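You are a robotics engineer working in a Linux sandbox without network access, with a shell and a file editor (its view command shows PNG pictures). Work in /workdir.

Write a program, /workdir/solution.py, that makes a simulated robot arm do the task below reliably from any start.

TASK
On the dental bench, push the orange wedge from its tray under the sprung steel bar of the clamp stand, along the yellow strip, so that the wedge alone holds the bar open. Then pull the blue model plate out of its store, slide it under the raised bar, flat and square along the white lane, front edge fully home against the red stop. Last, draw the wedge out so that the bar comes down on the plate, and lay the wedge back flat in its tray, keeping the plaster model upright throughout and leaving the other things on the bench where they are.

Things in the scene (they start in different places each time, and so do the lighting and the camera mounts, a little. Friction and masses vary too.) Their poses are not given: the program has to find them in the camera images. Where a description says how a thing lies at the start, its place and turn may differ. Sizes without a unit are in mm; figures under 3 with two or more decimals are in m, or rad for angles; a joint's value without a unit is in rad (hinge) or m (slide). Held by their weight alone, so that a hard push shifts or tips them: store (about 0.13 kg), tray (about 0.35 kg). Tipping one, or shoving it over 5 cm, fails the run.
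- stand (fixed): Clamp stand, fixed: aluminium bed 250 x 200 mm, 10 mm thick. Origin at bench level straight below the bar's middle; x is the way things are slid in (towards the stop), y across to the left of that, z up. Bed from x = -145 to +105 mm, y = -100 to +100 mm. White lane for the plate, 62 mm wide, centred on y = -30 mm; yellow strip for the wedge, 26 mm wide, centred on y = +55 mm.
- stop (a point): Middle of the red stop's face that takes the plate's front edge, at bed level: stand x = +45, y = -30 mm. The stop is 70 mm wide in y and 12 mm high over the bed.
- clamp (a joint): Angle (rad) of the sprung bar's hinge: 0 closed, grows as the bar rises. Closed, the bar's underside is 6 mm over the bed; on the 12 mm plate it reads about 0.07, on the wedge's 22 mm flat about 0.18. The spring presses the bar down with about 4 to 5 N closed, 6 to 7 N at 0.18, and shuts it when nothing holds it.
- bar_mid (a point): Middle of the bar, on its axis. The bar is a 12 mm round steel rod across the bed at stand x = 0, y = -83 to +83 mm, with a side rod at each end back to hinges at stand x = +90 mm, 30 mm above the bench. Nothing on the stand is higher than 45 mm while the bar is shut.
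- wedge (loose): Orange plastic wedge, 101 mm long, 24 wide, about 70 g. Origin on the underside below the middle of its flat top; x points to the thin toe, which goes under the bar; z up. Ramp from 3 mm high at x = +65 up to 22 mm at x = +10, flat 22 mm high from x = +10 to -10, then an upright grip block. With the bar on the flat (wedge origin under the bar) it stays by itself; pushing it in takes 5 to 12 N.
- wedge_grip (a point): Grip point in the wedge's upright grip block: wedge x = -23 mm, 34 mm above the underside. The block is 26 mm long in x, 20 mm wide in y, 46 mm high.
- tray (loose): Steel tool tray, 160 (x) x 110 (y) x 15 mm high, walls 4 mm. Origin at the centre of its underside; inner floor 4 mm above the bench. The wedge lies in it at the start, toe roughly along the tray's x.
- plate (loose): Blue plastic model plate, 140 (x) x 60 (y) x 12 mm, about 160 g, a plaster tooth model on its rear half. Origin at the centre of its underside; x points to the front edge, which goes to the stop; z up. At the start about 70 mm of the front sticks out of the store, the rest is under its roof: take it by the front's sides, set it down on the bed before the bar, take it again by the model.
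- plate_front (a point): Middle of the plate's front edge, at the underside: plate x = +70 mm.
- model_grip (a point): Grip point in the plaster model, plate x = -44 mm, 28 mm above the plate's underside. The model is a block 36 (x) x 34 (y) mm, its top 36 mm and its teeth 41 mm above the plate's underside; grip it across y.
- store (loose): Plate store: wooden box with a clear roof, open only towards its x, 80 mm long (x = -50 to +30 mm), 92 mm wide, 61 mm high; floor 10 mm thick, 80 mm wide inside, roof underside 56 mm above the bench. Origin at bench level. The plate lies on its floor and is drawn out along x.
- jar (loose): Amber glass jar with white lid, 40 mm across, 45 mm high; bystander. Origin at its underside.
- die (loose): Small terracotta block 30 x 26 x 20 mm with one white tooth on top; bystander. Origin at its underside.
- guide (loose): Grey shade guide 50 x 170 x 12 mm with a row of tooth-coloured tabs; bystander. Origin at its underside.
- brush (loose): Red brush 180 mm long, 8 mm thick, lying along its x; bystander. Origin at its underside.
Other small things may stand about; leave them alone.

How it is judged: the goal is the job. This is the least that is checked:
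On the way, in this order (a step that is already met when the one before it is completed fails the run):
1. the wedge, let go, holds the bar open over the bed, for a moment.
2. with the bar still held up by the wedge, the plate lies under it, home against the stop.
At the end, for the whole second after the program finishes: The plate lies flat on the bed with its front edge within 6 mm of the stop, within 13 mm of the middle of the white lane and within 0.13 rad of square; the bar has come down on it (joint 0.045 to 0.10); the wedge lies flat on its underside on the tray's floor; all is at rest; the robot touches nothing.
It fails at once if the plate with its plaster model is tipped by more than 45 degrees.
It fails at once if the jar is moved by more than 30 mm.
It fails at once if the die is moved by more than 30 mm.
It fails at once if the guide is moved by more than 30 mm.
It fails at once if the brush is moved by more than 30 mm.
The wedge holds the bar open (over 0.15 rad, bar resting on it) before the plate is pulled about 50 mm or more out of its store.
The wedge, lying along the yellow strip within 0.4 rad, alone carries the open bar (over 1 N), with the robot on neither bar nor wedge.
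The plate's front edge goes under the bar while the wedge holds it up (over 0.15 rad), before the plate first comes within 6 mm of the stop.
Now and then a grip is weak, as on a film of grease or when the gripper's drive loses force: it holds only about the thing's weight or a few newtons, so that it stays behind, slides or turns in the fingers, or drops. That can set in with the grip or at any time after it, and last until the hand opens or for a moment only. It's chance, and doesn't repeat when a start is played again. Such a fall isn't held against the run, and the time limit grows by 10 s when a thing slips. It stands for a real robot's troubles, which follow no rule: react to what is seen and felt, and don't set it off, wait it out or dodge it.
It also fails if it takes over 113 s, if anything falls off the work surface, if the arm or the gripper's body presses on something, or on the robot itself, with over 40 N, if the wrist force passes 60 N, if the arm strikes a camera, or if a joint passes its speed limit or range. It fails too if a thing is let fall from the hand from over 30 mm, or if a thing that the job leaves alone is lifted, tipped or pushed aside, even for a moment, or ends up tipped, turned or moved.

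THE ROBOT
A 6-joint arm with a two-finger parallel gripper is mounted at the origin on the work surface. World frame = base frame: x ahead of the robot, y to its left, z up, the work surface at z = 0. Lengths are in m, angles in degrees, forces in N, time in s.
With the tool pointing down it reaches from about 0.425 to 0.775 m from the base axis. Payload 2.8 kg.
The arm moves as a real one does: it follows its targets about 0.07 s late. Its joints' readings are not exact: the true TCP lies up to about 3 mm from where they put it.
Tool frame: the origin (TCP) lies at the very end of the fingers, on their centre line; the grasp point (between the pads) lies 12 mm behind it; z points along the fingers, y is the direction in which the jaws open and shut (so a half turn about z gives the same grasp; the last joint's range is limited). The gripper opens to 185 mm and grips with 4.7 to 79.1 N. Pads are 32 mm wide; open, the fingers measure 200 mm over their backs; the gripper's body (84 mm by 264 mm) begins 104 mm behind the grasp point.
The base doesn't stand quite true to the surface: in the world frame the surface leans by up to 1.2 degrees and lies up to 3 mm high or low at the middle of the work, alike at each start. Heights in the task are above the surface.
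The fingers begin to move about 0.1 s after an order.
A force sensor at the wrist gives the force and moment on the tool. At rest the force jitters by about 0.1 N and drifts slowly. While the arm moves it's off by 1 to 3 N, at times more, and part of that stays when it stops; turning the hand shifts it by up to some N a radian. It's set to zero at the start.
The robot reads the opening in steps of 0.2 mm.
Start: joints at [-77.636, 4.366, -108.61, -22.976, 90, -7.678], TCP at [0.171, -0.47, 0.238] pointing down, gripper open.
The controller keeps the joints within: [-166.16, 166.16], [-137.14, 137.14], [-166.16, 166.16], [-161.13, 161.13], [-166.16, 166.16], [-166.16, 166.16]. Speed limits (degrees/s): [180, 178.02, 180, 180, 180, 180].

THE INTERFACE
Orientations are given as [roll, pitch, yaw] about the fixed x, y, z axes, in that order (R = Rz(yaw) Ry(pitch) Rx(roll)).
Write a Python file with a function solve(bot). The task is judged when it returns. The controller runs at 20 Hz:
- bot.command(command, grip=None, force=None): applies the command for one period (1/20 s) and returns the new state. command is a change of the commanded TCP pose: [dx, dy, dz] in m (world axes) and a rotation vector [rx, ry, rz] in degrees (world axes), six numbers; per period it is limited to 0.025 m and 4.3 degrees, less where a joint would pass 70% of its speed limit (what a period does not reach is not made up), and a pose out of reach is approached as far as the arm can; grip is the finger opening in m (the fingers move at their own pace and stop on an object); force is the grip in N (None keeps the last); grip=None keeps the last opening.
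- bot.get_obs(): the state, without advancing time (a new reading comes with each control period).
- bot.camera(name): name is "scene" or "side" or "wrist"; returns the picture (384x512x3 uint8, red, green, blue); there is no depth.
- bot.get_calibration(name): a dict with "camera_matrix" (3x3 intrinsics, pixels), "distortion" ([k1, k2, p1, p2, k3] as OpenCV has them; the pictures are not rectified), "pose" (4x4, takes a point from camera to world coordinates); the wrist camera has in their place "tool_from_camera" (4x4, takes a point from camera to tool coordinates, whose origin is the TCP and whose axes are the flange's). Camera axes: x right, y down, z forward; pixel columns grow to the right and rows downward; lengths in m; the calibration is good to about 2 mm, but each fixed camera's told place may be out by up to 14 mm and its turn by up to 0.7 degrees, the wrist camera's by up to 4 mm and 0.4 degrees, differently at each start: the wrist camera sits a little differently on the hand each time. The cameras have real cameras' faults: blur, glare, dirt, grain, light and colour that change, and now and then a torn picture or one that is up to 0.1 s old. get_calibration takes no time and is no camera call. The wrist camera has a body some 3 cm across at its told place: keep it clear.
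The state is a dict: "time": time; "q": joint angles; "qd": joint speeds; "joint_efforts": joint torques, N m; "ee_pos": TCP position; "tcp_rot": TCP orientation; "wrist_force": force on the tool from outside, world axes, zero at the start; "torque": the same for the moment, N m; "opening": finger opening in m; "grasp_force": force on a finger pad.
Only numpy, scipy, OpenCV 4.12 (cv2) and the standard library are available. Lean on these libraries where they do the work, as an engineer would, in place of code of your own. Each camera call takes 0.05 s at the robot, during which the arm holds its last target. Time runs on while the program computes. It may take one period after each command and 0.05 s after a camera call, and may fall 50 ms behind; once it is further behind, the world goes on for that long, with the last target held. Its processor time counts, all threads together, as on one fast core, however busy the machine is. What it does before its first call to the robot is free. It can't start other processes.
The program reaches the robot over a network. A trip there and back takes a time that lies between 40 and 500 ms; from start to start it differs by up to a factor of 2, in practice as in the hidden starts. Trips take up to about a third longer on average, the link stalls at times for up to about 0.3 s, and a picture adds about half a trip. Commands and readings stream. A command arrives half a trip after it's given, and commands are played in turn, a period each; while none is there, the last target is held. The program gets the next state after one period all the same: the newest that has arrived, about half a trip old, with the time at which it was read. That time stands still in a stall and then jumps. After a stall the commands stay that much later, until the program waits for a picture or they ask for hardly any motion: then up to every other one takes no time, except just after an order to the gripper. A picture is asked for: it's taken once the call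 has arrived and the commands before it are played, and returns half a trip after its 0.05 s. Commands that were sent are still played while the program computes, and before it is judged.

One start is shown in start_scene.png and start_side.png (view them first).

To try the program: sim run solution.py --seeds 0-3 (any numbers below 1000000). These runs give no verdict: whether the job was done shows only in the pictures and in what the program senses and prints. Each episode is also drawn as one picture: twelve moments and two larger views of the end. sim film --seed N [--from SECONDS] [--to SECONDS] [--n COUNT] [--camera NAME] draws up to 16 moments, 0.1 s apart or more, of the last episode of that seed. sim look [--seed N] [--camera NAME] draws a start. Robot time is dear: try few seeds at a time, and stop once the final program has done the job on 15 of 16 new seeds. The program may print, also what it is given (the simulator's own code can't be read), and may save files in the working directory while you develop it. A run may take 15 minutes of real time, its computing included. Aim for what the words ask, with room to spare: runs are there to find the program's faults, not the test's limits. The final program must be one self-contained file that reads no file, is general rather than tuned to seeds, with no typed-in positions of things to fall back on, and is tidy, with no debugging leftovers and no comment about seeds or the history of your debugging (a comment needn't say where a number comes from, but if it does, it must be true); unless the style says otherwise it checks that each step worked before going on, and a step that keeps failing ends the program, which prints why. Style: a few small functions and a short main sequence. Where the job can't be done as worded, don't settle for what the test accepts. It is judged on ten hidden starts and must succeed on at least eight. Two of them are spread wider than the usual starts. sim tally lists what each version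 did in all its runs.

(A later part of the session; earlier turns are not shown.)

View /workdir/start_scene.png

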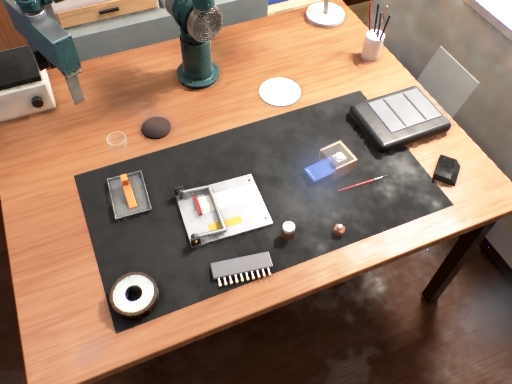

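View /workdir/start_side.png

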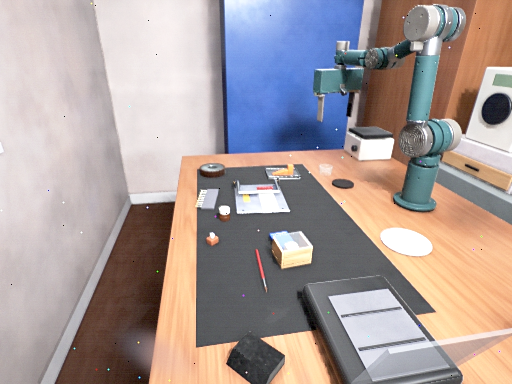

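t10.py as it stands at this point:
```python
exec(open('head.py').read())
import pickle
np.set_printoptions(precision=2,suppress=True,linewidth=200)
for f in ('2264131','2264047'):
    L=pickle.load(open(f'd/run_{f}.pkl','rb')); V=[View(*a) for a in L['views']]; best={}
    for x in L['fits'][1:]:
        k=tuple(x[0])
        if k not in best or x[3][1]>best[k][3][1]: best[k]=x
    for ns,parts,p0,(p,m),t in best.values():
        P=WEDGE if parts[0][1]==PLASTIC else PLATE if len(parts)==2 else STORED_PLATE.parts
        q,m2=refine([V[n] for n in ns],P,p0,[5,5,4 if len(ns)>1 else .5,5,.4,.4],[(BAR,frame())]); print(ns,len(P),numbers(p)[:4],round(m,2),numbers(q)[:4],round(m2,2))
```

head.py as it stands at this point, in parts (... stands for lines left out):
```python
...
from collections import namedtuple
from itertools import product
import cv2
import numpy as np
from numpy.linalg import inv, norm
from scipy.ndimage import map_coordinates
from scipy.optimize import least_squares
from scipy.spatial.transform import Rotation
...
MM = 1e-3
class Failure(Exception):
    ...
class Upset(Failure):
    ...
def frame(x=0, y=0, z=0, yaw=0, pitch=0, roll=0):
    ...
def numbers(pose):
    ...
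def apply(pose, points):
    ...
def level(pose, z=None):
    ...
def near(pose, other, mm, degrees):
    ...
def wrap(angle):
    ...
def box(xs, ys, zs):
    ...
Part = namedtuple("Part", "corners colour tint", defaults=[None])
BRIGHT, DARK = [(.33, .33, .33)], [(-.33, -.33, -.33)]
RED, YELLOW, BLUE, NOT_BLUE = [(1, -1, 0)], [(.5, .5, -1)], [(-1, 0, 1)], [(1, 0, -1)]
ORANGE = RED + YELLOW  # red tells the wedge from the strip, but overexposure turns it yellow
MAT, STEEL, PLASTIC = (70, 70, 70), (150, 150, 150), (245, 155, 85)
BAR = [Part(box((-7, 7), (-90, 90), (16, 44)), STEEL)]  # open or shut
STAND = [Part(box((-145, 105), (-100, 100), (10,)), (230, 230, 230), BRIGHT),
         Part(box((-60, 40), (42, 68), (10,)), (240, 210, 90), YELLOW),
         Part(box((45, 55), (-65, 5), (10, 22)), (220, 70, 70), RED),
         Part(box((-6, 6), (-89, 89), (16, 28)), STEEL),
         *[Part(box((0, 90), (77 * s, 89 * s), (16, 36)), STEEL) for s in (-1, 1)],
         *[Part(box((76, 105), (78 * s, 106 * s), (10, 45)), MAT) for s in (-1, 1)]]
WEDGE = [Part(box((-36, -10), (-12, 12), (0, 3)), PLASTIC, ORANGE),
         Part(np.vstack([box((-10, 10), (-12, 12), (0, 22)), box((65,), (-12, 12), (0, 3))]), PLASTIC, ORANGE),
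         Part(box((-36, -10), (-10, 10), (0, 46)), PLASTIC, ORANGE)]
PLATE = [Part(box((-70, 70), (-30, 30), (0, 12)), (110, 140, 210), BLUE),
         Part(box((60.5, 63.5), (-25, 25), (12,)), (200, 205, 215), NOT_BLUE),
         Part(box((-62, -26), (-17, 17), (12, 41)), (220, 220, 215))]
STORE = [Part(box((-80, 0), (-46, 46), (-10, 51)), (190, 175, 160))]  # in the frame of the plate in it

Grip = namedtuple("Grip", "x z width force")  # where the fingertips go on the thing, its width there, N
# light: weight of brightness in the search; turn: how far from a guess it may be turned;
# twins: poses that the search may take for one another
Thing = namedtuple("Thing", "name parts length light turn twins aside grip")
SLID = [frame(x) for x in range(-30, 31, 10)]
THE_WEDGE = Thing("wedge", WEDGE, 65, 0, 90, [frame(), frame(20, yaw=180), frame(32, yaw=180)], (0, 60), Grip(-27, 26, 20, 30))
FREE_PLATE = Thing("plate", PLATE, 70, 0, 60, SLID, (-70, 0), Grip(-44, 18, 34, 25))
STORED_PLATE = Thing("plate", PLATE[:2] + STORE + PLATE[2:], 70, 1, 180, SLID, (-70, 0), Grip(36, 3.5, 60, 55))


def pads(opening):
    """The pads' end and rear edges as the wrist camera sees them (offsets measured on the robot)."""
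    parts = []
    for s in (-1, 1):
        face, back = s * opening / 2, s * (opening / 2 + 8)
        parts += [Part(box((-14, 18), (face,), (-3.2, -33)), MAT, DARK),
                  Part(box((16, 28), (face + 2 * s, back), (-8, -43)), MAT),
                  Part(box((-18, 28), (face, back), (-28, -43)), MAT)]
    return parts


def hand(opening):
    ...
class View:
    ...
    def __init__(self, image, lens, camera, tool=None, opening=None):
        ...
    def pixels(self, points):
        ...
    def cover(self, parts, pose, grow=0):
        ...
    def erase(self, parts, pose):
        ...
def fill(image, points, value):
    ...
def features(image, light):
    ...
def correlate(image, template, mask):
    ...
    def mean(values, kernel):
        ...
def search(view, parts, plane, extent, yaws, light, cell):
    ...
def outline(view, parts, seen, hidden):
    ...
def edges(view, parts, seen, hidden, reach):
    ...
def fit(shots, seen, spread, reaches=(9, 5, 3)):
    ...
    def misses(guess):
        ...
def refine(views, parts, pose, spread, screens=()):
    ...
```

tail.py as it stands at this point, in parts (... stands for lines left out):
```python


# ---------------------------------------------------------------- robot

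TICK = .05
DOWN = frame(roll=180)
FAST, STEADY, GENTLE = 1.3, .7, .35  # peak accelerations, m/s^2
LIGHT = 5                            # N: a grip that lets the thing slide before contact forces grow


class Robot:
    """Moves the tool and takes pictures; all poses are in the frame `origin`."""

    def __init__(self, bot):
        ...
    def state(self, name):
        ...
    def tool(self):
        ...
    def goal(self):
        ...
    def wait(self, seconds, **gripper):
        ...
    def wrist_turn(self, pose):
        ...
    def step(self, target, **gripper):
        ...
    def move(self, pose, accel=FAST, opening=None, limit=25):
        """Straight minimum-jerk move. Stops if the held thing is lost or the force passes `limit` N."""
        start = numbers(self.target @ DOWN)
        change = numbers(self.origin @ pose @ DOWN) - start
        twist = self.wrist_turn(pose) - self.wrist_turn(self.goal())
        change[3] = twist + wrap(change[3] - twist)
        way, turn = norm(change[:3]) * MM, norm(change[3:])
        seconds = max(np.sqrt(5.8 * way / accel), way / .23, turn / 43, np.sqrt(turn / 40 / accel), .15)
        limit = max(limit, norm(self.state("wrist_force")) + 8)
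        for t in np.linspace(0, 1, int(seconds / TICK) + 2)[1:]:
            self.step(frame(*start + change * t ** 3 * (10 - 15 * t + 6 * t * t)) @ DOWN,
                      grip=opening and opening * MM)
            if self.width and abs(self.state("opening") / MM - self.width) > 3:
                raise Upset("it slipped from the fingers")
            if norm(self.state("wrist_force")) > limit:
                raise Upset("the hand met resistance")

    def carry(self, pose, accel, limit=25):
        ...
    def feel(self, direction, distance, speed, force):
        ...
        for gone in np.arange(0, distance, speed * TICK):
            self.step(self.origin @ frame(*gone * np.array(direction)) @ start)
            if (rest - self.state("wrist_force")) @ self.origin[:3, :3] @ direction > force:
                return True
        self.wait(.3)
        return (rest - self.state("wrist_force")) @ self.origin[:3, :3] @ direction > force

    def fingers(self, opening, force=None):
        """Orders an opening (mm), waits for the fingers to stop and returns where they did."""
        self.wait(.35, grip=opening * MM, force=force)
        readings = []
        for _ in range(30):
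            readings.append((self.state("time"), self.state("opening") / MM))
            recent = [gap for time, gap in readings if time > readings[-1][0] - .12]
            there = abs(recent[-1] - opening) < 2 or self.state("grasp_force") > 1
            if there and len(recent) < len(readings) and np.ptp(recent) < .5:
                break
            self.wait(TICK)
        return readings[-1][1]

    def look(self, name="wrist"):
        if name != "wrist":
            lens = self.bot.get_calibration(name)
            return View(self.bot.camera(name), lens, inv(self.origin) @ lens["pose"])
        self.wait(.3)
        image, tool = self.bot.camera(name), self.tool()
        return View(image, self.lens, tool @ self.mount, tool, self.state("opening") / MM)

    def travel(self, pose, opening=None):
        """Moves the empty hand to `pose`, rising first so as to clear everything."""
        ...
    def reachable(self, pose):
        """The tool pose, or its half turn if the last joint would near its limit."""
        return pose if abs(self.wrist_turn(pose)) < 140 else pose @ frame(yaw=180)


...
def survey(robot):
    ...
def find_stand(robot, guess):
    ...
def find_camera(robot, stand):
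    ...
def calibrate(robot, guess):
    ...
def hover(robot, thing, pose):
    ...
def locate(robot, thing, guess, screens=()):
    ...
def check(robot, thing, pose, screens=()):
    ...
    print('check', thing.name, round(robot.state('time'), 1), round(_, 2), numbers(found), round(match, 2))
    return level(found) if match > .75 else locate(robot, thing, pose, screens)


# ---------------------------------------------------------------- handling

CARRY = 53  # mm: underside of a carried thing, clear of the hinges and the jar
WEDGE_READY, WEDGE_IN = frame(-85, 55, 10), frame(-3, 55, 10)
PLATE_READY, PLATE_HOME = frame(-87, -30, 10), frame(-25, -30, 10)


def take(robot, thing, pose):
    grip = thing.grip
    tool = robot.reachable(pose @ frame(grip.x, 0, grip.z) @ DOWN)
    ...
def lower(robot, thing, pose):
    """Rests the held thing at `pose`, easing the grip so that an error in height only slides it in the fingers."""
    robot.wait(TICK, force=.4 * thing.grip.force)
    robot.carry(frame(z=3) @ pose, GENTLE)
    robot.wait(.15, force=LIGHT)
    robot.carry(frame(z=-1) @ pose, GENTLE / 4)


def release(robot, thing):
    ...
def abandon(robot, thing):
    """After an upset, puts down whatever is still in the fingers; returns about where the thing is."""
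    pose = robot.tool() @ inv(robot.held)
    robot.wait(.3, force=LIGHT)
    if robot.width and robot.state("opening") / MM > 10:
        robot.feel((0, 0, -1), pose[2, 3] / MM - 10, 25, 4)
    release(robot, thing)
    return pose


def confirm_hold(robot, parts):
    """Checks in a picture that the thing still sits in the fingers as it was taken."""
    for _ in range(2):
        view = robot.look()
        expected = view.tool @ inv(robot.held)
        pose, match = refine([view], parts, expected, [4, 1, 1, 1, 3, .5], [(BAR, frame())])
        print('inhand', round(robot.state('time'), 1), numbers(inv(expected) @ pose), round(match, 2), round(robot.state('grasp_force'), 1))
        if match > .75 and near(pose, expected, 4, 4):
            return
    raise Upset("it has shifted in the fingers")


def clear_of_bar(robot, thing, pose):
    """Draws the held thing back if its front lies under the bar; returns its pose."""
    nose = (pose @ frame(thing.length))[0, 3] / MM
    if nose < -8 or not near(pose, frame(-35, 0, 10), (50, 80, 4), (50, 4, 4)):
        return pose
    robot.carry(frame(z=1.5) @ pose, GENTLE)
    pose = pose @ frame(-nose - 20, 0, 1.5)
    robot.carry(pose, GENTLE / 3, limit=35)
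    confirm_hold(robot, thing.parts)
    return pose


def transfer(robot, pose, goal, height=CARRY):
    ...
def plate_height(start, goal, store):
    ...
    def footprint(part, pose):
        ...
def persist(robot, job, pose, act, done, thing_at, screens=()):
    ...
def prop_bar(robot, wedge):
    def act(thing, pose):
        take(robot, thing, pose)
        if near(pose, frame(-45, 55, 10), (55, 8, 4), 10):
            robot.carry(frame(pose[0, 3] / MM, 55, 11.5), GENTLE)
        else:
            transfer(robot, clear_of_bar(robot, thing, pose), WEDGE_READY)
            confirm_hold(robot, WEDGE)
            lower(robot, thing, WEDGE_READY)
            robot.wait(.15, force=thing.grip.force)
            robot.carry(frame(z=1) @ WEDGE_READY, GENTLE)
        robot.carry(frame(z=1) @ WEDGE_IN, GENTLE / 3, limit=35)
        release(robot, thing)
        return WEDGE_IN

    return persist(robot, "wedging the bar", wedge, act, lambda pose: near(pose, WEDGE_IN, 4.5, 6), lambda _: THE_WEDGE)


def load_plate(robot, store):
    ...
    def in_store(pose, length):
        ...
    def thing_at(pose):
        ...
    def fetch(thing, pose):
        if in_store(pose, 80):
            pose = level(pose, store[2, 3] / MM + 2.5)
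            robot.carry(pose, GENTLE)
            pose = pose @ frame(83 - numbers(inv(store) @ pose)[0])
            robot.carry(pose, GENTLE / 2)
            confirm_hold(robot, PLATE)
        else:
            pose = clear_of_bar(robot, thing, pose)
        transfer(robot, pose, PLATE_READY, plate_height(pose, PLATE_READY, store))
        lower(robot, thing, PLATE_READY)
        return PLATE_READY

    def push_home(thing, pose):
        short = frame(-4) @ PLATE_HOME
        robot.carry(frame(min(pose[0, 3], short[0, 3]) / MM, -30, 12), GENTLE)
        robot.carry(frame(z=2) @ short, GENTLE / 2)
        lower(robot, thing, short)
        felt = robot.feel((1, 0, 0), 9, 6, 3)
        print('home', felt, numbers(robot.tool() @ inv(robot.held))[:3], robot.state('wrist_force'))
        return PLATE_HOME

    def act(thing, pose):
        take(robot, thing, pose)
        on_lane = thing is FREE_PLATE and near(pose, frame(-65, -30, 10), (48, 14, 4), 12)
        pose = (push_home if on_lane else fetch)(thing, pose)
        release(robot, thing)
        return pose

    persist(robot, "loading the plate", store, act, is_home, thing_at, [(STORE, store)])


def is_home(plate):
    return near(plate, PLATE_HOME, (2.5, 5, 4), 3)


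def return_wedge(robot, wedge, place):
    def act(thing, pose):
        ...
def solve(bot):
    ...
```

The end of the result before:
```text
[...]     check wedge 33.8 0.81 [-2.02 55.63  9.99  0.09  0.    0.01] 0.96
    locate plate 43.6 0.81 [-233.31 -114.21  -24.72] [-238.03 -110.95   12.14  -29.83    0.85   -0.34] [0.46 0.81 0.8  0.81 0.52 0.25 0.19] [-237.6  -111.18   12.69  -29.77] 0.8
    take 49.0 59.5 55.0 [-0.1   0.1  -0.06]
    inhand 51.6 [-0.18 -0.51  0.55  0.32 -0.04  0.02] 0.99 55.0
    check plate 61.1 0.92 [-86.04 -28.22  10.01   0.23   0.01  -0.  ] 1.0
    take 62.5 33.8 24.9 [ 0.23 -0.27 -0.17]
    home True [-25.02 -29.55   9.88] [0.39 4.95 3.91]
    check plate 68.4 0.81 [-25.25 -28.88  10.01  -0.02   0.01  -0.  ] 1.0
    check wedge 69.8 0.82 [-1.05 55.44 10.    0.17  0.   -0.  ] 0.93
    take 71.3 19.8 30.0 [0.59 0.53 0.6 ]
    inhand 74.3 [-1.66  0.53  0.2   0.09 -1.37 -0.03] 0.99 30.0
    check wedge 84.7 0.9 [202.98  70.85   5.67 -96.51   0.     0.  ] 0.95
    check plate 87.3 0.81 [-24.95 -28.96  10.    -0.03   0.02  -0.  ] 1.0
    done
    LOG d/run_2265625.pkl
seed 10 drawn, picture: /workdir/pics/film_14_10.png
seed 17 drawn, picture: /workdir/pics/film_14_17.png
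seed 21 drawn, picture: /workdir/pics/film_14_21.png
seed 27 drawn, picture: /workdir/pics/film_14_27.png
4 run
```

```bash
cd /workdir; cat > t11.py <<'E'
exec(open('head.py').read())
import pickle
np.set_printoptions(precision=2,suppress=True,linewidth=200)
for f,touch in (('2259375',[552.71,-67.93,12.61]),('2260999',[501.04,-16.38,12.98]),('2261093',[531.8,63.2,12.56])):
    L=pickle.load(open(f'd/run_{f}.pkl','rb')); V=[View(*a) for a in L['views']]; mount=L['views'][1][1]['tool_from_camera']; stand=L['fits'][0][3][0]
    v=V[2]; shift,m=fit([(v,pads(v.opening),v.cover([],frame()))],lambda p,_:inv(mount)@frame(*p),[4,4,4]); mount=frame(*-shift)@mount
    shots=[(v,STAND,v.cover(hand(v.opening),v.tool,8)) for v in (V[1],V[2],V[5])]
    ch,m=fit(shots,lambda p,view: inv(view.tool@frame(*p[6:])@mount)@stand@frame(*p[:6]),[5,5,5,3,1,1,.7,.7,.01,.2,.2,.2],(12,6,3))
    S=stand@frame(*ch[:6]); print(numbers(S),numbers(inv(S)@frame(*touch))[:3])
for f in ('2265658','2264047'):
    L=pickle.load(open(f'd/run_{f}.pkl','rb')); qd=np.array([o['qd'] for o,_ in L['traj']]); print(abs(qd).max(0),[L['traj'][i][0]['time'] for i in abs(qd).argmax(0)]); q=np.array([o['q'] for o,_ in L['traj']]); print(q.min(0),q.max(0))
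L=pickle.load(open(f'd/run_2265658.pkl','rb'))
for o,k in L['traj']:
    if 18<o['time']<22.5 or 48.4<o['time']<50.3: print(round(o['time'],2),o['ee_pos']*1e3,o['wrist_force'],o['torque'],round(o['grasp_force'],1),round(o['opening']*1e3,1))
E
python3 t11.py
```

```text
[ 538.03 -133.67    2.11 -102.2    -0.2    -0.56] [-67.32   0.35  10.74]
[ 484.04  -84.21    2.65 -104.06    0.13   -0.58] [-69.95  -0.09  10.17]
[545.17  -4.92   1.74 -77.31  -0.01  -0.7 ] [-69.39   1.79  10.86]
[ 55.42  38.07  53.31  46.81   3.95 125.82] [2.5, 36.6333, 53.4833, 52.075, 43.6833, 66.525]
[ -77.64   -2.19 -133.13  -72.38   89.22  -40.9 ] [ 26.54  41.25 -87.67 -22.94  90.01 106.52]
[ 58.56  38.43  72.78  54.79   3.28 125.82] [2.55, 34.3167, 24.8667, 24.8667, 22.9833, 58.7333]
[ -77.64   -5.94 -133.51  -72.09   89.36  -39.13] [ 16.18  43.09 -72.78 -22.14  90.07 125.43]
18.02 [587.9   14.69  43.15] [ 0.58 -0.03 -1.15] [ 0.02 -0.03 -0.01] 12.0 20.0
18.05 [587.81  14.69  41.78] [ 0.81  0.14 -1.56] [ 0.03  0.   -0.02] 12.0 20.0
18.1 [587.76  14.7   40.48] [ 0.51 -0.07 -1.09] [ 0.02 -0.   -0.  ] 12.0 20.0
18.17 [587.94  14.68  40.05] [ 0.67  0.13 -0.77] [ 0.03 -0.02 -0.01] 5.0 20.0
18.22 [588.13  14.66  40.2 ] [ 0.35  0.22 -0.37] [ 0.03 -0.   -0.02] 5.0 20.0
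18.25 [588.15  14.66  40.22] [ 0.63  0.16 -0.34] [ 0.02 -0.02 -0.01] 5.0 20.0
18.3 [588.13  14.66  40.2 ] [ 0.37  0.31 -0.52] [ 0.03  0.   -0.02] 5.0 20.0
18.35 [588.14  14.67  40.21] [ 0.42  0.12 -0.5 ] [ 0.02  0.   -0.01] 5.0 20.0
18.4 [588.14  14.65  40.21] [ 0.5   0.11 -0.51] [ 0.02 -0.   -0.  ] 5.0 20.0
18.46 [588.24  14.67  40.28] [ 0.4   0.09 -0.79] [ 0.03  0.02 -0.  ] 5.0 20.0
18.51 [588.58  14.62  40.54] [ 0.34  0.22 -0.41] [0.04 0.01 0.  ] 5.0 20.0
18.53 [588.74  14.61  40.64] [0.52 0.19 0.22] [ 0.02  0.01 -0.01] 5.0 20.0
18.58 [588.83  14.6   40.44] [ 0.55  0.12 -0.07] [ 0.04 -0.   -0.02] 5.0 20.0
18.63 [588.87  14.55  39.91] [-1.28 -0.76  6.22] [-0.2   0.41 -0.02] 5.1 20.0
18.68 [589.5   14.54  39.83] [-1.19  0.3  10.3 ] [-0.01  0.37 -0.03] 5.0 20.0
18.75 [589.89  14.51  39.66] [-1.4   0.48 10.23] [ 0.02  0.39 -0.04] 5.0 20.0
18.8 [590.06  14.5   39.46] [-1.3   0.42  9.79] [ 0.04  0.37 -0.04] 5.0 20.0
18.84 [590.19  14.49  39.33] [-1.02  0.27 10.84] [ 0.02  0.38 -0.02] 30.0 19.8
18.91 [590.36  14.47  39.31] [-1.49  0.32 11.87] [-0.01  0.48 -0.04] 30.0 19.8
18.96 [590.35  14.47  39.31] [-1.06  0.31 11.59] [-0.    0.45 -0.04] 30.0 19.8
18.98 [590.37  14.47  39.32] [-1.41  0.4  11.56] [ 0.02  0.46 -0.04] 30.0 19.8
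19.01 [590.37  14.47  39.32] [-1.24  0.45 11.61] [ 0.01  0.46 -0.04] 30.0 19.8
19.06 [590.36  14.47  39.32] [-1.3   0.49 11.63] [ 0.02  0.45 -0.04] 30.0 19.8
19.12 [590.37  14.48  39.32] [-1.31  0.4  11.45] [-0.    0.45 -0.04] 30.0 19.8
19.18 [590.36  14.47  39.31] [-1.37  0.41 11.53] [ 0.01  0.45 -0.04] 30.0 19.8
19.2 [590.38  14.47  39.34] [-1.42  0.29 11.57] [ 0.01  0.46 -0.04] 30.0 19.8
19.25 [590.37  14.47  39.33] [-1.4   0.46 11.56] [ 0.01  0.46 -0.04] 30.0 19.8
19.36 [590.37  14.48  39.33] [-1.41  0.43 11.66] [ 0.01  0.46 -0.04] 30.0 19.8
19.41 [590.37  14.48  39.32] [-1.2   0.24 11.54] [ 0.01  0.45 -0.05] 30.0 19.8
19.46 [590.37  14.48  39.32] [-1.26  0.4  11.63] [-0.    0.46 -0.04] 30.0 19.8
19.51 [590.37  14.47  39.32] [-1.65  2.28 12.11] [ 0.44  0.57 -0.05] 30.0 19.8
19.56 [590.41  14.35  39.34] [-0.01  2.91 10.87] [ 0.56  0.15 -0.04] 30.0 19.8
19.59 [590.42  14.02  39.33] [ 0.21  2.9  10.58] [ 0.56  0.06 -0.02] 30.0 19.8
19.64 [590.46  13.14  39.33] [ 0.54  2.9  10.69] [ 0.54  0.07 -0.01] 30.0 19.8
19.7 [590.48  11.61  39.33] [ 0.5   2.94 10.72] [ 0.54  0.06 -0.01] 30.0 19.8
19.75 [590.46  10.    39.33] [ 0.76  3.64 12.68] [ 0.65  0.   -0.01] 30.0 19.8
19.75 [590.46  10.    39.33] [ 0.76  3.64 12.68] [ 0.65  0.   -0.01] 30.0 19.8
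19.79 [590.32   8.45  39.34] [ 0.8   3.19 11.58] [ 0.59 -0.04 -0.01] 30.0 19.8
19.84 [590.1    6.31  39.34] [ 0.42  3.31 12.01] [ 0.62 -0.06 -0.02] 30.0 19.8
19.97 [589.55   0.73  39.35] [ 0.28  3.71 12.87] [ 0.66 -0.09 -0.02] 30.0 19.8
20.02 [589.28  -2.14  39.35] [ 0.1   3.54 13.52] [ 0.67 -0.11 -0.01] 30.0 19.8
20.03 [589.18  -3.16  39.34] [ 0.18  3.9  13.72] [ 0.67 -0.12 -0.  ] 30.0 19.8
20.06 [589.03  -4.73  39.34] [ 0.34  3.71 14.15] [ 0.65 -0.12 -0.01] 30.0 19.8
20.11 [588.75  -8.04  39.36] [ 0.95  3.83 14.25] [ 0.66 -0.14 -0.01] 30.0 19.8
20.22 [588.26 -14.85  39.37] [ 1.34  8.84 14.33] [ 1.71 -0.2  -0.03] 30.0 19.8
20.24 [588.16 -16.31  39.37] [ 1.39  9.21 14.53] [ 1.72 -0.2  -0.04] 30.0 19.8
20.29 [587.89 -19.67  39.37] [ 1.64  9.11 14.52] [ 1.7  -0.21 -0.03] 30.0 19.8
20.35 [587.6  -23.8   39.38] [ 1.35  8.95 14.16] [ 1.73 -0.21 -0.03] 30.0 19.8
20.4 [587.33 -27.41  39.38] [ 1.11  8.49 14.32] [ 1.75 -0.21 -0.03] 30.0 19.8
20.47 [586.99 -32.22  39.38] [ 1.15  9.17 14.2 ] [ 1.78 -0.21 -0.02] 30.0 19.8
20.52 [586.75 -35.75  39.4 ] [ 1.05  9.22 14.16] [ 1.79 -0.22 -0.02] 30.0 19.8
20.57 [586.51 -39.15  39.41] [ 1.22  9.27 14.11] [ 1.81 -0.22 -0.03] 30.0 19.8
20.61 [586.32 -41.87  39.4 ] [ 1.34  9.24 14.37] [ 1.81 -0.2  -0.03] 30.0 19.8
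20.64 [586.17 -43.96  39.41] [ 1.26  9.54 14.35] [ 1.81 -0.23 -0.04] 30.0 19.8
20.69 [585.95 -46.93  39.42] [ 1.38  9.74 14.52] [ 1.84 -0.23 -0.03] 30.0 19.8
20.73 [585.76 -49.21  39.41] [ 1.25  9.26 14.35] [ 1.85 -0.24 -0.02] 30.0 19.8
20.78 [585.55 -51.74  39.43] [ 1.47  9.58 15.12] [ 1.87 -0.25 -0.04] 30.0 19.8
20.86 [585.25 -55.04  39.42] [ 1.16  9.71 15.34] [ 1.88 -0.27 -0.03] 30.0 19.8
20.9 [585.1  -56.6   39.42] [ 1.36  9.42 15.3 ] [ 1.91 -0.25 -0.02] 30.0 19.8
20.93 [585.   -57.69  39.42] [ 1.35 10.15 15.33] [ 2.   -0.27 -0.04] 30.0 19.8
20.98 [584.86 -59.2   39.44] [ 1.12  8.4  15.19] [ 1.57 -0.25 -0.01] 30.0 19.8
21.05 [584.66 -61.    39.43] [ 1.63  6.96 15.28] [ 1.23 -0.23 -0.01] 30.0 19.8
21.11 [584.55 -62.14  39.44] [ 1.52  6.59 15.24] [ 1.23 -0.23 -0.02] 30.0 19.8
21.16 [584.49 -62.78  39.44] [ 1.51  6.66 15.3 ] [ 1.24 -0.22 -0.01] 30.0 19.8
21.21 [584.44 -63.16  39.45] [ 1.32  6.85 15.49] [ 1.23 -0.22 -0.02] 30.0 19.8
21.26 [584.42 -63.37  39.45] [ 1.2   6.71 15.31] [ 1.21 -0.22 -0.01] 30.0 19.8
21.31 [584.4  -63.44  39.44] [ 1.33  7.04 15.43] [ 1.29 -0.22 -0.02] 30.0 19.8
21.36 [584.12 -63.63  39.18] [0.98 0.59 2.1 ] [ 0.07 -0.06 -0.  ] 0.0 20.6
21.38 [583.77 -63.98  38.88] [-1.1   0.35 -3.44] [ 0.02  0.14 -0.01] 0.0 22.1
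21.41 [583.6  -64.58  38.93] [ 0.85 -0.4   1.86] [-0.02 -0.04  0.  ] 0.0 26.2
21.46 [583.29 -65.27  38.77] [0.89 0.04 1.17] [-0.   -0.04  0.01] 0.0 32.4
21.57 [582.93 -66.41  38.62] [ 0.43 -0.07  0.35] [ 0.01 -0.02 -0.01] 0.0 35.7
21.6 [582.72 -66.64  38.49] [0.32 0.06 0.1 ] [ 0.02 -0.01 -0.01] 0.0 35.9
21.65 [582.47 -66.88  38.33] [0.26 0.24 0.21] [ 0.    0.01 -0.  ] 0.0 35.9
21.69 [582.31 -67.01  38.22] [0.35 0.11 0.11] [ 0.    0.   -0.01] 0.0 35.9
21.74 [582.17 -67.14  38.14] [0.07 0.12 0.12] [ 0.01  0.   -0.02] 0.0 35.9
21.82 [582.01 -67.27  38.06] [ 0.07  0.08 -0.06] [ 0.01  0.01 -0.01] 0.0 36.1
21.86 [582.01 -67.33  38.19] [ 0.08  0.13 -0.14] [ 0.02 -0.   -0.01] 0.0 36.1
21.91 [582.   -67.36  38.43] [0.15 0.22 0.03] [ 0.01 -0.02 -0.01] 0.0 36.1
21.95 [581.84 -67.36  38.71] [ 0.66 -0.07 -0.12] [ 0.   -0.05 -0.01] 0.0 36.1
21.99 [581.15 -67.21  39.25] [ 0.72  0.21 -0.7 ] [ 0.01 -0.06 -0.01] 0.0 36.1
22.04 [579.47 -66.85  41.07] [ 0.5   0.26 -1.25] [-0.01 -0.05 -0.01] 0.0 36.1
22.08 [577.89 -66.49  44.32] [-0.36 -0.05 -1.72] [ 0.03  0.05 -0.01] 0.0 36.1
22.13 [577.23 -66.34  50.87] [ 0.1   0.78 -1.18] [ 0.01  0.02 -0.01] 0.0 36.1
22.19 [578.17 -66.55  60.77] [-0.09  0.21  0.42] [ 0.01  0.01 -0.01] 0.0 36.1
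22.23 [579.32 -66.81  67.63] [-0.02 -0.03  1.02] [-0.01 -0.02 -0.02] 0.0 36.1
22.27 [580.24 -67.02  72.14] [0.46 0.47 2.2 ] [ 0.01 -0.01 -0.01] 0.0 36.1
22.32 [581.34 -67.27  76.53] [0.06 0.02 2.14] [ 0.02 -0.02  0.01] 0.0 36.1
22.35 [581.75 -67.36  77.73] [ 0.48 -0.04  1.91] [ 0.   -0.04  0.01] 0.0 36.1
22.4 [581.52 -67.33  77.67] [-0.03 -0.16  0.12] [ 0.01 -0.01 -0.01] 0.0 36.1
48.46 [584.3  -63.8   36.91] [0.98 0.26 0.7 ] [-0.02 -0.16 -0.02] 30.0 19.8
48.5 [584.29 -63.8   36.91] [0.91 0.24 0.67] [-0.02 -0.16 -0.01] 30.0 19.8
48.55 [584.29 -63.81  36.9 ] [1.02 0.34 0.58] [-0.01 -0.16 -0.  ] 30.0 19.8
48.62 [584.29 -63.8   36.9 ] [1.01 0.26 0.61] [-0.02 -0.15 -0.01] 30.0 19.8
48.67 [584.26 -63.79  36.9 ] [ 2.44 -0.24 -3.53] [-0.08 -0.55  0.04] 30.0 19.8
48.69 [584.28 -63.8   36.94] [ 2.52 -0.37 -4.69] [-0.07 -0.56  0.06] 30.0 19.8
48.74 [584.28 -63.8   36.96] [ 2.46 -0.38 -5.3 ] [-0.08 -0.57  0.06] 30.0 19.8
48.82 [584.27 -63.81  37.04] [ 1.99 -0.73 -6.6 ] [-0.08 -0.43  0.04] 30.0 19.8
48.87 [584.34 -63.84  37.34] [-0.09 -0.84 -8.09] [ 0.01  0.1  -0.02] 30.0 19.8
48.92 [584.58 -63.85  38.03] [-1.    0.34 -7.6 ] [ 0.3   0.35 -0.08] 30.0 19.8
48.96 [584.63 -63.86  38.58] [-0.68  0.   -7.58] [ 0.24  0.19 -0.04] 30.0 19.8
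49.01 [584.62 -63.88  39.02] [-0.32 -0.01 -7.74] [ 0.14  0.13 -0.04] 30.0 19.8
49.07 [584.85 -63.94  39.57] [-0.06  0.14 -1.14] [-0.03  0.08 -0.05] 14.8 20.0
49.12 [584.92 -63.97  39.88] [-2.52  0.56 -0.72] [ 0.03  0.67 -0.07] 12.1 20.0
49.14 [584.98 -63.96  39.99] [-2.54  0.63 -0.16] [ 0.05  0.73 -0.11] 11.9 20.0
49.19 [584.95 -63.96  40.03] [-1.21  0.18 -0.05] [-0.04  0.4  -0.1 ] 11.8 20.0
49.26 [584.94 -63.97  40.02] [-0.51  0.03  0.46] [-0.06  0.22 -0.09] 11.8 20.0
49.31 [584.94 -63.82  40.01] [ 0.08 -1.26  0.23] [-0.28  0.07 -0.02] 11.8 20.0
49.37 [584.99 -62.8   39.97] [ 0.06 -1.33  0.48] [-0.27 -0.04  0.03] 11.8 20.0
49.42 [585.1  -61.26  39.93] [ 0.5  -0.91  0.47] [-0.26 -0.02  0.04] 11.8 20.0
49.44 [585.17 -60.28  39.91] [ 0.31 -0.58  0.08] [-0.26 -0.03  0.02] 11.8 20.0
49.49 [585.32 -58.08  39.84] [ 0.   -0.98 -0.19] [-0.24  0.05 -0.  ] 11.8 20.0
49.52 [585.43 -56.43  39.8 ] [-0.01 -1.22 -0.01] [-0.23  0.14 -0.02] 11.8 20.0
49.57 [585.59 -54.23  39.77] [-0.7  -0.59  0.25] [-0.23  0.22 -0.04] 11.8 20.0
49.62 [585.78 -51.37  39.72] [-0.52 -0.72  0.35] [-0.22  0.31 -0.04] 11.8 19.8
49.72 [586.28 -45.13  39.72] [-0.65 -0.53 -0.04] [-0.2   0.28 -0.02] 11.8 19.8
49.75 [586.43 -42.93  39.7 ] [-0.58 -0.38 -0.07] [-0.21  0.25 -0.03] 11.8 19.8
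49.8 [586.68 -39.52  39.71] [-0.62 -0.46  0.19] [-0.21  0.25 -0.01] 11.7 19.4
49.88 [587.03 -34.1   39.72] [0.44 0.5  0.82] [ 0.02  0.   -0.02] 0.0 5.4
49.92 [587.22 -31.02  39.74] [0.36 0.34 0.75] [ 0.02  0.01 -0.02] 0.0 2.2
49.97 [587.4  -27.34  39.73] [0.21 0.87 0.89] [ 0.01  0.01 -0.02] 0.0 0.7
50.02 [587.4  -23.64  39.61] [0.2  0.45 0.12] [ 0.01  0.   -0.01] 0.0 0.4
50.07 [587.39 -19.98  39.5 ] [-0.2   0.05 -0.04] [ 0.01  0.04 -0.01] 0.0 0.4
50.1 [587.58 -17.61  39.59] [0.24 0.34 0.25] [ 0.02  0.02 -0.02] 0.0 0.4
50.15 [588.06 -14.15  39.86] [0.44 0.47 0.22] [ 0.02  0.   -0.02] 0.0 0.6
50.23 [588.75 -10.12  40.26] [0.54 1.36 0.29] [ 0.15 -0.   -0.01] 0.0 0.6
50.27 [588.91  -9.71  40.37] [0.31 0.61 0.19] [ 0.05 -0.01 -0.02] 0.0 0.6
```

```bash
cd /workdir; python3 - <<'E'
s=open('head.py').read()
s=s.replace("(-3.2, -33)","(-2.6, -33)").replace("Grip(-27, 26, 20, 30)","Grip(-27, 26, 20, 40)")
open('head.py','w').write(s)
s=open('tail.py').read()
s=s.replace("FAST, STEADY, GENTLE = 1.3, .7, .35  # peak accelerations, m/s^2\nLIGHT = 5                            #","FAST, STEADY, GENTLE = 1.6, .9, .45  # peak accelerations, m/s^2\nLIGHT = 5                            #")
s=s.replace('''        seconds = max(np.sqrt(5.8 * way / accel), way / .23, turn / 43, np.sqrt(turn / 40 / accel), .15)
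''','''        sweep = 2 * max(way, turn / 250) / accel
        cruise = max(np.sqrt(sweep), way / .42, turn / 80, abs(twist) / 95, .1)
        speed = np.convolve(np.ones(int(np.ceil(cruise / TICK))), np.hanning(round(sweep / cruise / TICK) + 3)[1:-1])
''').replace('''        for t in np.linspace(0, 1, int(seconds / TICK) + 2)[1:]:
            self.step(frame(*start + change * t ** 3 * (10 - 15 * t + 6 * t * t)) @ DOWN,
                      grip=opening and opening * MM)
''','''        for share in speed.cumsum() / speed.sum():
            self.step(frame(*start + share * change) @ DOWN, grip=opening and opening * MM)
''').replace("Straight minimum-jerk move.","Smooth straight move.")
s=s.replace('''        image, tool = self.bot.camera(name), self.tool()
''','''        image, tool = self.bot.camera(name), self.tool()
        if not near(tool, self.goal(), 3, .7):  # the controller cut a command short
            print('RESYNC', numbers(inv(self.goal()) @ tool))
            self.target = self.origin @ tool
''')
s=s.replace("< 140 else","< 160 else")
a=s.index("    def feel("); b=s.index("    def fingers(")
s=s[:a]+'''    def sink(self, depth):
        """Lowers the hand slowly by `depth` mm, or until something pushes back."""
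        rest = self.state("wrist_force")[2]
        for _ in range(int(depth)):
            if self.state("wrist_force")[2] < rest + 4:
                self.step(frame(z=-1) @ self.target)

'''+s[b:]
s=s.replace("robot.feel((0, 0, -1), pose[2, 3] / MM - 10, 25, 4)","robot.sink(pose[2, 3] / MM - 10)")
s=s.replace('''        lower(robot, thing, short)
        felt = robot.feel((1, 0, 0), 9, 6, 3)
        print('home', felt, ''','''        robot.wait(.15, force=LIGHT)
        robot.carry(frame(5) @ PLATE_HOME, GENTLE / 12)
        robot.wait(.2)
        print('home', ''')
s=s.replace("(2.5, 5, 4), 3)","(2, 5, 4), 3)")
s=s.replace('''            confirm_hold(robot, WEDGE)
            lower(robot, thing, WEDGE_READY)
            robot.wait(.15, force=thing.grip.force)
            robot.carry(frame(z=1) @ WEDGE_READY, GENTLE)
        robot.carry(frame(z=1) @ WEDGE_IN, GENTLE / 3, limit=35)
''','''            confirm_hold(robot, thing)
            robot.wait(TICK, force=2 * LIGHT)
            robot.carry(frame(z=2) @ WEDGE_READY, GENTLE)
            robot.wait(.15, force=thing.grip.force)
        robot.carry(frame(z=2) @ WEDGE_IN, GENTLE / 3, limit=35)
        robot.wait(.15); print('pushed', robot.state('wrist_force'))
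''').replace("55, 11.5), GENTLE","55, 12), GENTLE")
s=s.replace("frame(-3, 55, 10)","frame(-2, 55, 10)")
s=s.replace('''def confirm_hold(robot, parts):''','''def confirm_hold(robot, thing):''').replace('''    for _ in range(2):
        view = robot.look()''','''    if thing is THE_WEDGE and robot.held[0, 0] < 0:  # taken from the other end, it is hidden by the fingers
        return
    for _ in range(2):
        view = robot.look()''').replace("refine([view], parts, expected","refine([view], thing.parts, expected").replace("confirm_hold(robot, thing.parts)","confirm_hold(robot, thing)").replace("confirm_hold(robot, PLATE)","confirm_hold(robot, thing)")
s=s.replace("if match > .75 and near(pose, expected","if match > .6 and near(pose, expected")
s=s.replace('''    def act(thing, pose):
        take(robot, thing, pose)
        transfer(robot, clear_of_bar(robot, thing, pose), place)
        lower(robot, thing, place)
        release(robot, thing)
        return place

    persist(robot, "returning the wedge", wedge, act, lambda pose: near(pose, place, 5, 5), lambda _: THE_WEDGE)
''','''    """Lays the wedge on the patch of the tray's floor that it came from, whichever way round is easier."""
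    places = [place, place @ frame(29, yaw=180)]

    def act(thing, pose):
        take(robot, thing, pose)
        goal = min(places, key=lambda option: abs(robot.wrist_turn(option @ robot.held)))
        transfer(robot, clear_of_bar(robot, thing, pose), goal)
        lower(robot, thing, goal)
        release(robot, thing)
        return goal

    def done(pose):
        return any(near(pose, option, 5, 5) for option in places)

    persist(robot, "returning the wedge", wedge, act, done, lambda _: THE_WEDGE)
''')
open('tail.py','w').write(s)
E
cat head.py tail.py devwrap.py > dev.py; sim run dev.py --seeds 11,14,18,27
```

```text
seed 11: ran (57.48 s, 1.55 s of it while the program computed)
  peaks (forces smoothed over 0.04 s; joint_speed as a share of its limit): {'wrist_N': 23.09, 'joint_speed': 0.53}
  printed:
    stand [ 401.42 -172.46   -0.47 -103.73    0.13   -0.31] 1.0
    pads [-5.81  2.31  1.7 ] 0.9512195121951219
    calib 6.7 [ 402.81 -179.61    2.51 -103.87   -0.15   -0.59] [ 0.15 -0.37  0.    0.09  0.11  0.27] 0.9360730593607306
    locate wedge 10.0 0.8 [121.31 237.55 113.88] [120.22 235.32   6.74 114.1    1.17  -0.33] [0.97 0.78 0.79] [120.05 235.45   6.44 114.04] 0.96
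    take 11.4 19.8 40.0 [-0.2   0.32  0.08]
    inhand 14.8 [ 0.28  0.37 -0.09  0.02  1.02 -0.03] 1.0 40.0
    pushed [ 1.43  5.16 11.04]
    check wedge 20.1 0.83 [-3.67 56.05 10.01  0.49 -0.01  0.01] 0.88
    locate plate 24.3 0.83 [-425.34  -77.28  -16.12] [-420.47  -78.61    9.97  -17.44    0.75    0.61] [0.39 0.41 1.   1.   1.   0.55 0.27] [-420.34  -78.73    9.54  -17.48] 1.0
    take 25.8 59.7 55.0 [ 1.08 -0.35  0.27]
    inhand 28.5 [-1.6   0.31  0.22  0.2  -0.32  0.01] 1.0 55.0
    check plate 34.7 0.92 [-87.5  -28.76  10.03  -0.3    0.     0.  ] 1.0
    take 36.2 34.0 24.9 [ 0.43 -0.32 -0.34]
    home [-21.27 -29.28  11.38] [2.06 9.89 1.11]
    check plate 41.7 0.81 [-24.95 -28.82  10.03  -0.01   0.     0.  ] 1.0
    check wedge 43.0 0.84 [-3.2  55.91 10.04  0.4  -0.02  0.01] 0.99
    take 44.2 19.8 40.0 [0.36 0.38 0.35]
    inhand 47.1 [-0.95  0.5   0.25 -0.06 -1.04 -0.04] 1.0 40.0
    check wedge 53.6 0.88 [120.16 234.39   6.42 113.7    0.01   0.  ] 0.95
    check plate 56.0 0.8 [-24.93 -29.26  10.03  -0.03   0.01  -0.  ] 1.0
    done
    LOG d/run_2267494.pkl
seed 14: ran (57.27 s, 1.55 s of it while the program computed)
  peaks (forces smoothed over 0.04 s; joint_speed as a share of its limit): {'wrist_N': 10.41, 'joint_speed': 0.53}
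  printed:
    stand [596.68 -58.69   0.09 -80.07   0.05  -0.33] 0.980225988700565
    pads [-4.39  1.49 -0.72] 0.9523809523809523
    calib 7.0 [598.54 -62.89   0.45 -80.05  -0.15  -0.63] [-0.02 -0.06  0.   -0.01 -0.01 -0.05] 0.9324324324324325
    locate wedge 10.1 0.56 [267.1  -79.13  90.05] [270.55 -74.77   3.08  80.83  -0.33  -0.74] [0.91 0.66 0.75] [270.26 -74.78   3.36  80.58] 0.92
    take 11.8 19.8 39.9 [ 0.24  0.9  -0.5 ]
    inhand 15.1 [-0.62  0.14 -0.1   0.17  0.97  0.01] 0.99 30.0
    pushed [-0.29  1.94 -8.41]
    check wedge 20.6 0.85 [-1.52 55.17 10.01  0.43 -0.    0.01] 0.96
    locate plate 24.6 0.81 [-293.08 -117.5   -29.94] [-292.43 -117.89   12.35  -26.45    2.07    0.09] [0.4  0.51 0.98 0.98 0.67 0.68 0.26] [-292.1  -118.     10.48  -26.54] 0.96
    take 26.3 59.7 55.0 [0.76 0.33 0.15]
    inhand 28.8 [-2.09  0.33  0.15  0.1   1.25  0.  ] 0.96 55.0
    check plate 35.0 0.91 [-87.1  -29.53  10.01  -0.02   0.01  -0.  ] 1.0
    take 36.5 33.8 25.0 [-0.    0.59  0.26]
    home [-22.5  -30.24  10.03] [-1.03 10.06  0.92]
    check plate 41.9 0.79 [-24.91 -29.7   10.01  -0.07   0.01  -0.  ] 1.0
    check wedge 43.1 0.85 [-1.13 54.99 10.02  0.17 -0.    0.01] 1.0
    take 44.5 19.8 40.0 [0.48 0.53 0.44]
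    inhand 47.4 [-0.94  0.3   0.18  0.13 -0.81 -0.01] 1.0 40.0
    check wedge 53.7 0.74 [270.3  -75.82   3.36  80.63   0.01  -0.  ] 0.93
    check plate 55.9 0.81 [-24.58 -29.73  10.01  -0.02   0.01  -0.  ] 1.0
    done
    LOG d/run_2267471.pkl
seed 18: ran (71.31 s, 2.12 s of it while the program computed)
  peaks (forces smoothed over 0.04 s; joint_speed as a share of its limit): {'wrist_N': 10.89, 'joint_speed': 0.53}
  printed:
    stand [ 474.32   29.68    3.62 -102.45    0.18   -0.36] 0.9150141643059491
    pads [-4.99  1.26 -2.35] 0.9523809523809523
    calib 7.3 [ 473.7    23.7     1.58 -102.38    0.09   -0.77] [ 0.14 -0.52 -0.   -0.16  0.15 -0.16] 0.8865096359743041
    locate wedge 10.7 0.66 [323.79  98.38  92.38] [318.85 115.67   9.86 -81.26   0.66  -0.21] [0.55 0.92 0.64] [318.88 115.58   9.32 -81.26] 0.92
    take 14.6 19.8 40.0 [ 0.09 -0.3   0.33]
    wedging the bar: it slipped from the fingers 15.2583
    locate wedge 19.1 0.67 [319.27 110.09 -81.26] [317.57 113.01   2.78 -81.1   -1.9   -0.36] [0.85 0.7  0.69] [317.84 113.35   3.77 -81.48] 0.85
    take 20.5 19.8 40.0 [-0.58 -0.18 -0.33]
    wedging the bar: it slipped from the fingers 21.1667
    locate wedge 25.0 0.68 [316.82 111.09 -81.46] [316.11 111.85   4.23 -81.45  -1.42  -0.84] [0.84 0.58 0.63] [316.41 112.26   4.98 -81.75] 0.84
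    take 26.4 19.8 40.0 [ 0.36 -0.22  0.4 ]
    inhand 29.7 [-0.39  0.42  0.35 -0.15 -1.85 -0.04] 1.0 40.0
    pushed [ 0.74  2.22 -8.38]
    check wedge 35.0 0.81 [-1.92 55.64 10.01  0.15 -0.01  0.01] 0.9
    locate plate 38.8 0.68 [-184.22   -7.68   -7.62] [-185.18   -7.59   11.38   -8.4     0.75   -0.03] [0.4  0.97 0.97 0.97 0.52 0.52 0.31] [-185.07   -7.65   10.77   -8.36] 0.96
    take 40.3 59.7 55.0 [0.82 0.16 0.13]
    inhand 42.9 [-2.05  0.58 -0.1  -0.03  1.03 -0.02] 0.97 55.0
    check plate 48.1 0.89 [-87.41 -28.65   9.98  -0.12   0.02  -0.  ] 1.0
    take 49.5 34.0 24.9 [ 0.62 -0.41 -0.17]
    home [-22.15 -29.15  12.6 ] [ 0.48 10.95  0.81]
    check plate 55.0 0.79 [-25.25 -28.91  10.    -0.18   0.01  -0.  ] 1.0
    check wedge 56.3 0.82 [-1.27 55.88 10.02 -0.01 -0.01  0.01] 0.86
    take 57.6 19.8 39.9 [0.72 0.09 0.16]
    inhand 60.5 [-1.04  0.38  0.21  0.   -1.11 -0.03] 1.0 39.9
    check wedge 67.2 0.67 [323.16  85.59   9.3   98.49   0.01  -0.  ] 0.96
    check plate 69.9 0.81 [-25.26 -28.7    9.98  -0.22   0.01  -0.  ] 1.0
    done
    LOG d/run_2267753.pkl
seed 27: ran (60.62 s, 1.61 s of it while the program computed)
  peaks (forces smoothed over 0.04 s; joint_speed as a share of its limit): {'wrist_N': 16.1, 'joint_speed': 0.53}
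  printed:
    stand [578.81 -45.54  -1.56 -95.36  -0.16  -0.35] 0.9971590909090909
    pads [-2.53  3.46  1.76] 0.926829268292683
    calib 7.5 [582.92 -48.42   0.87 -95.35  -0.43  -0.35] [-0.13 -0.36  0.   -0.02  0.    0.19] 0.9284232365145229
    locate wedge 10.7 0.74 [200.11  46.26  85.35] [201.31  68.49   4.77 -96.39  -0.2    0.23] [0.67 0.97 0.97] [201.23  68.53   4.94 -96.33] 0.97
    take 12.7 19.8 40.0 [ 0.15  0.45 -0.24]
    pushed [-1.26  7.76 12.48]
    check wedge 23.3 0.79 [-3.52 57.19 10.01  0.27 -0.01  0.  ] 0.92
    locate plate 27.2 0.83 [-236.99 -113.05  -24.65] [-237.43 -111.87   13.84  -29.84    2.12   -0.13] [0.39 0.48 0.97 0.97 0.56 0.57 0.25] [-237.12 -112.05   11.96  -29.82] 0.92
    take 29.1 59.7 55.0 [ 0.21 -0.31 -1.05]
    inhand 31.8 [-0.54  0.29  0.08  0.28  0.08 -0.  ] 0.84 55.0
    check plate 38.0 0.91 [-86.72 -29.32  10.01   0.01   0.01  -0.  ] 1.0
    take 39.5 34.0 24.9 [ 0.38 -0.27 -0.22]
    home [-22.33 -29.09  12.71] [-1.08 10.5   0.94]
    check plate 45.0 0.8 [-25.01 -28.52  10.    -0.17   0.01  -0.  ] 1.0
    check wedge 46.4 0.81 [-2.11 57.06 10.02  0.14 -0.    0.01] 0.96
    take 47.8 19.8 40.0 [0.39 0.33 0.29]
    inhand 50.7 [-0.84  0.39  0.12  0.09 -0.96 -0.03] 0.99 40.0
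    check wedge 57.0 0.75 [198.22  39.18   4.92  83.48   0.01   0.  ] 0.98
    check plate 59.1 0.81 [-24.61 -28.6   10.    -0.24   0.01  -0.  ] 1.0
    done
    LOG d/run_2267510.pkl
seed 11 drawn, picture: /workdir/pics/film_18_11.png
seed 14 drawn, picture: /workdir/pics/film_18_14.png
seed 18 drawn, picture: /workdir/pics/film_18_18.png
seed 27 drawn, picture: /workdir/pics/film_18_27.png
4 run
```

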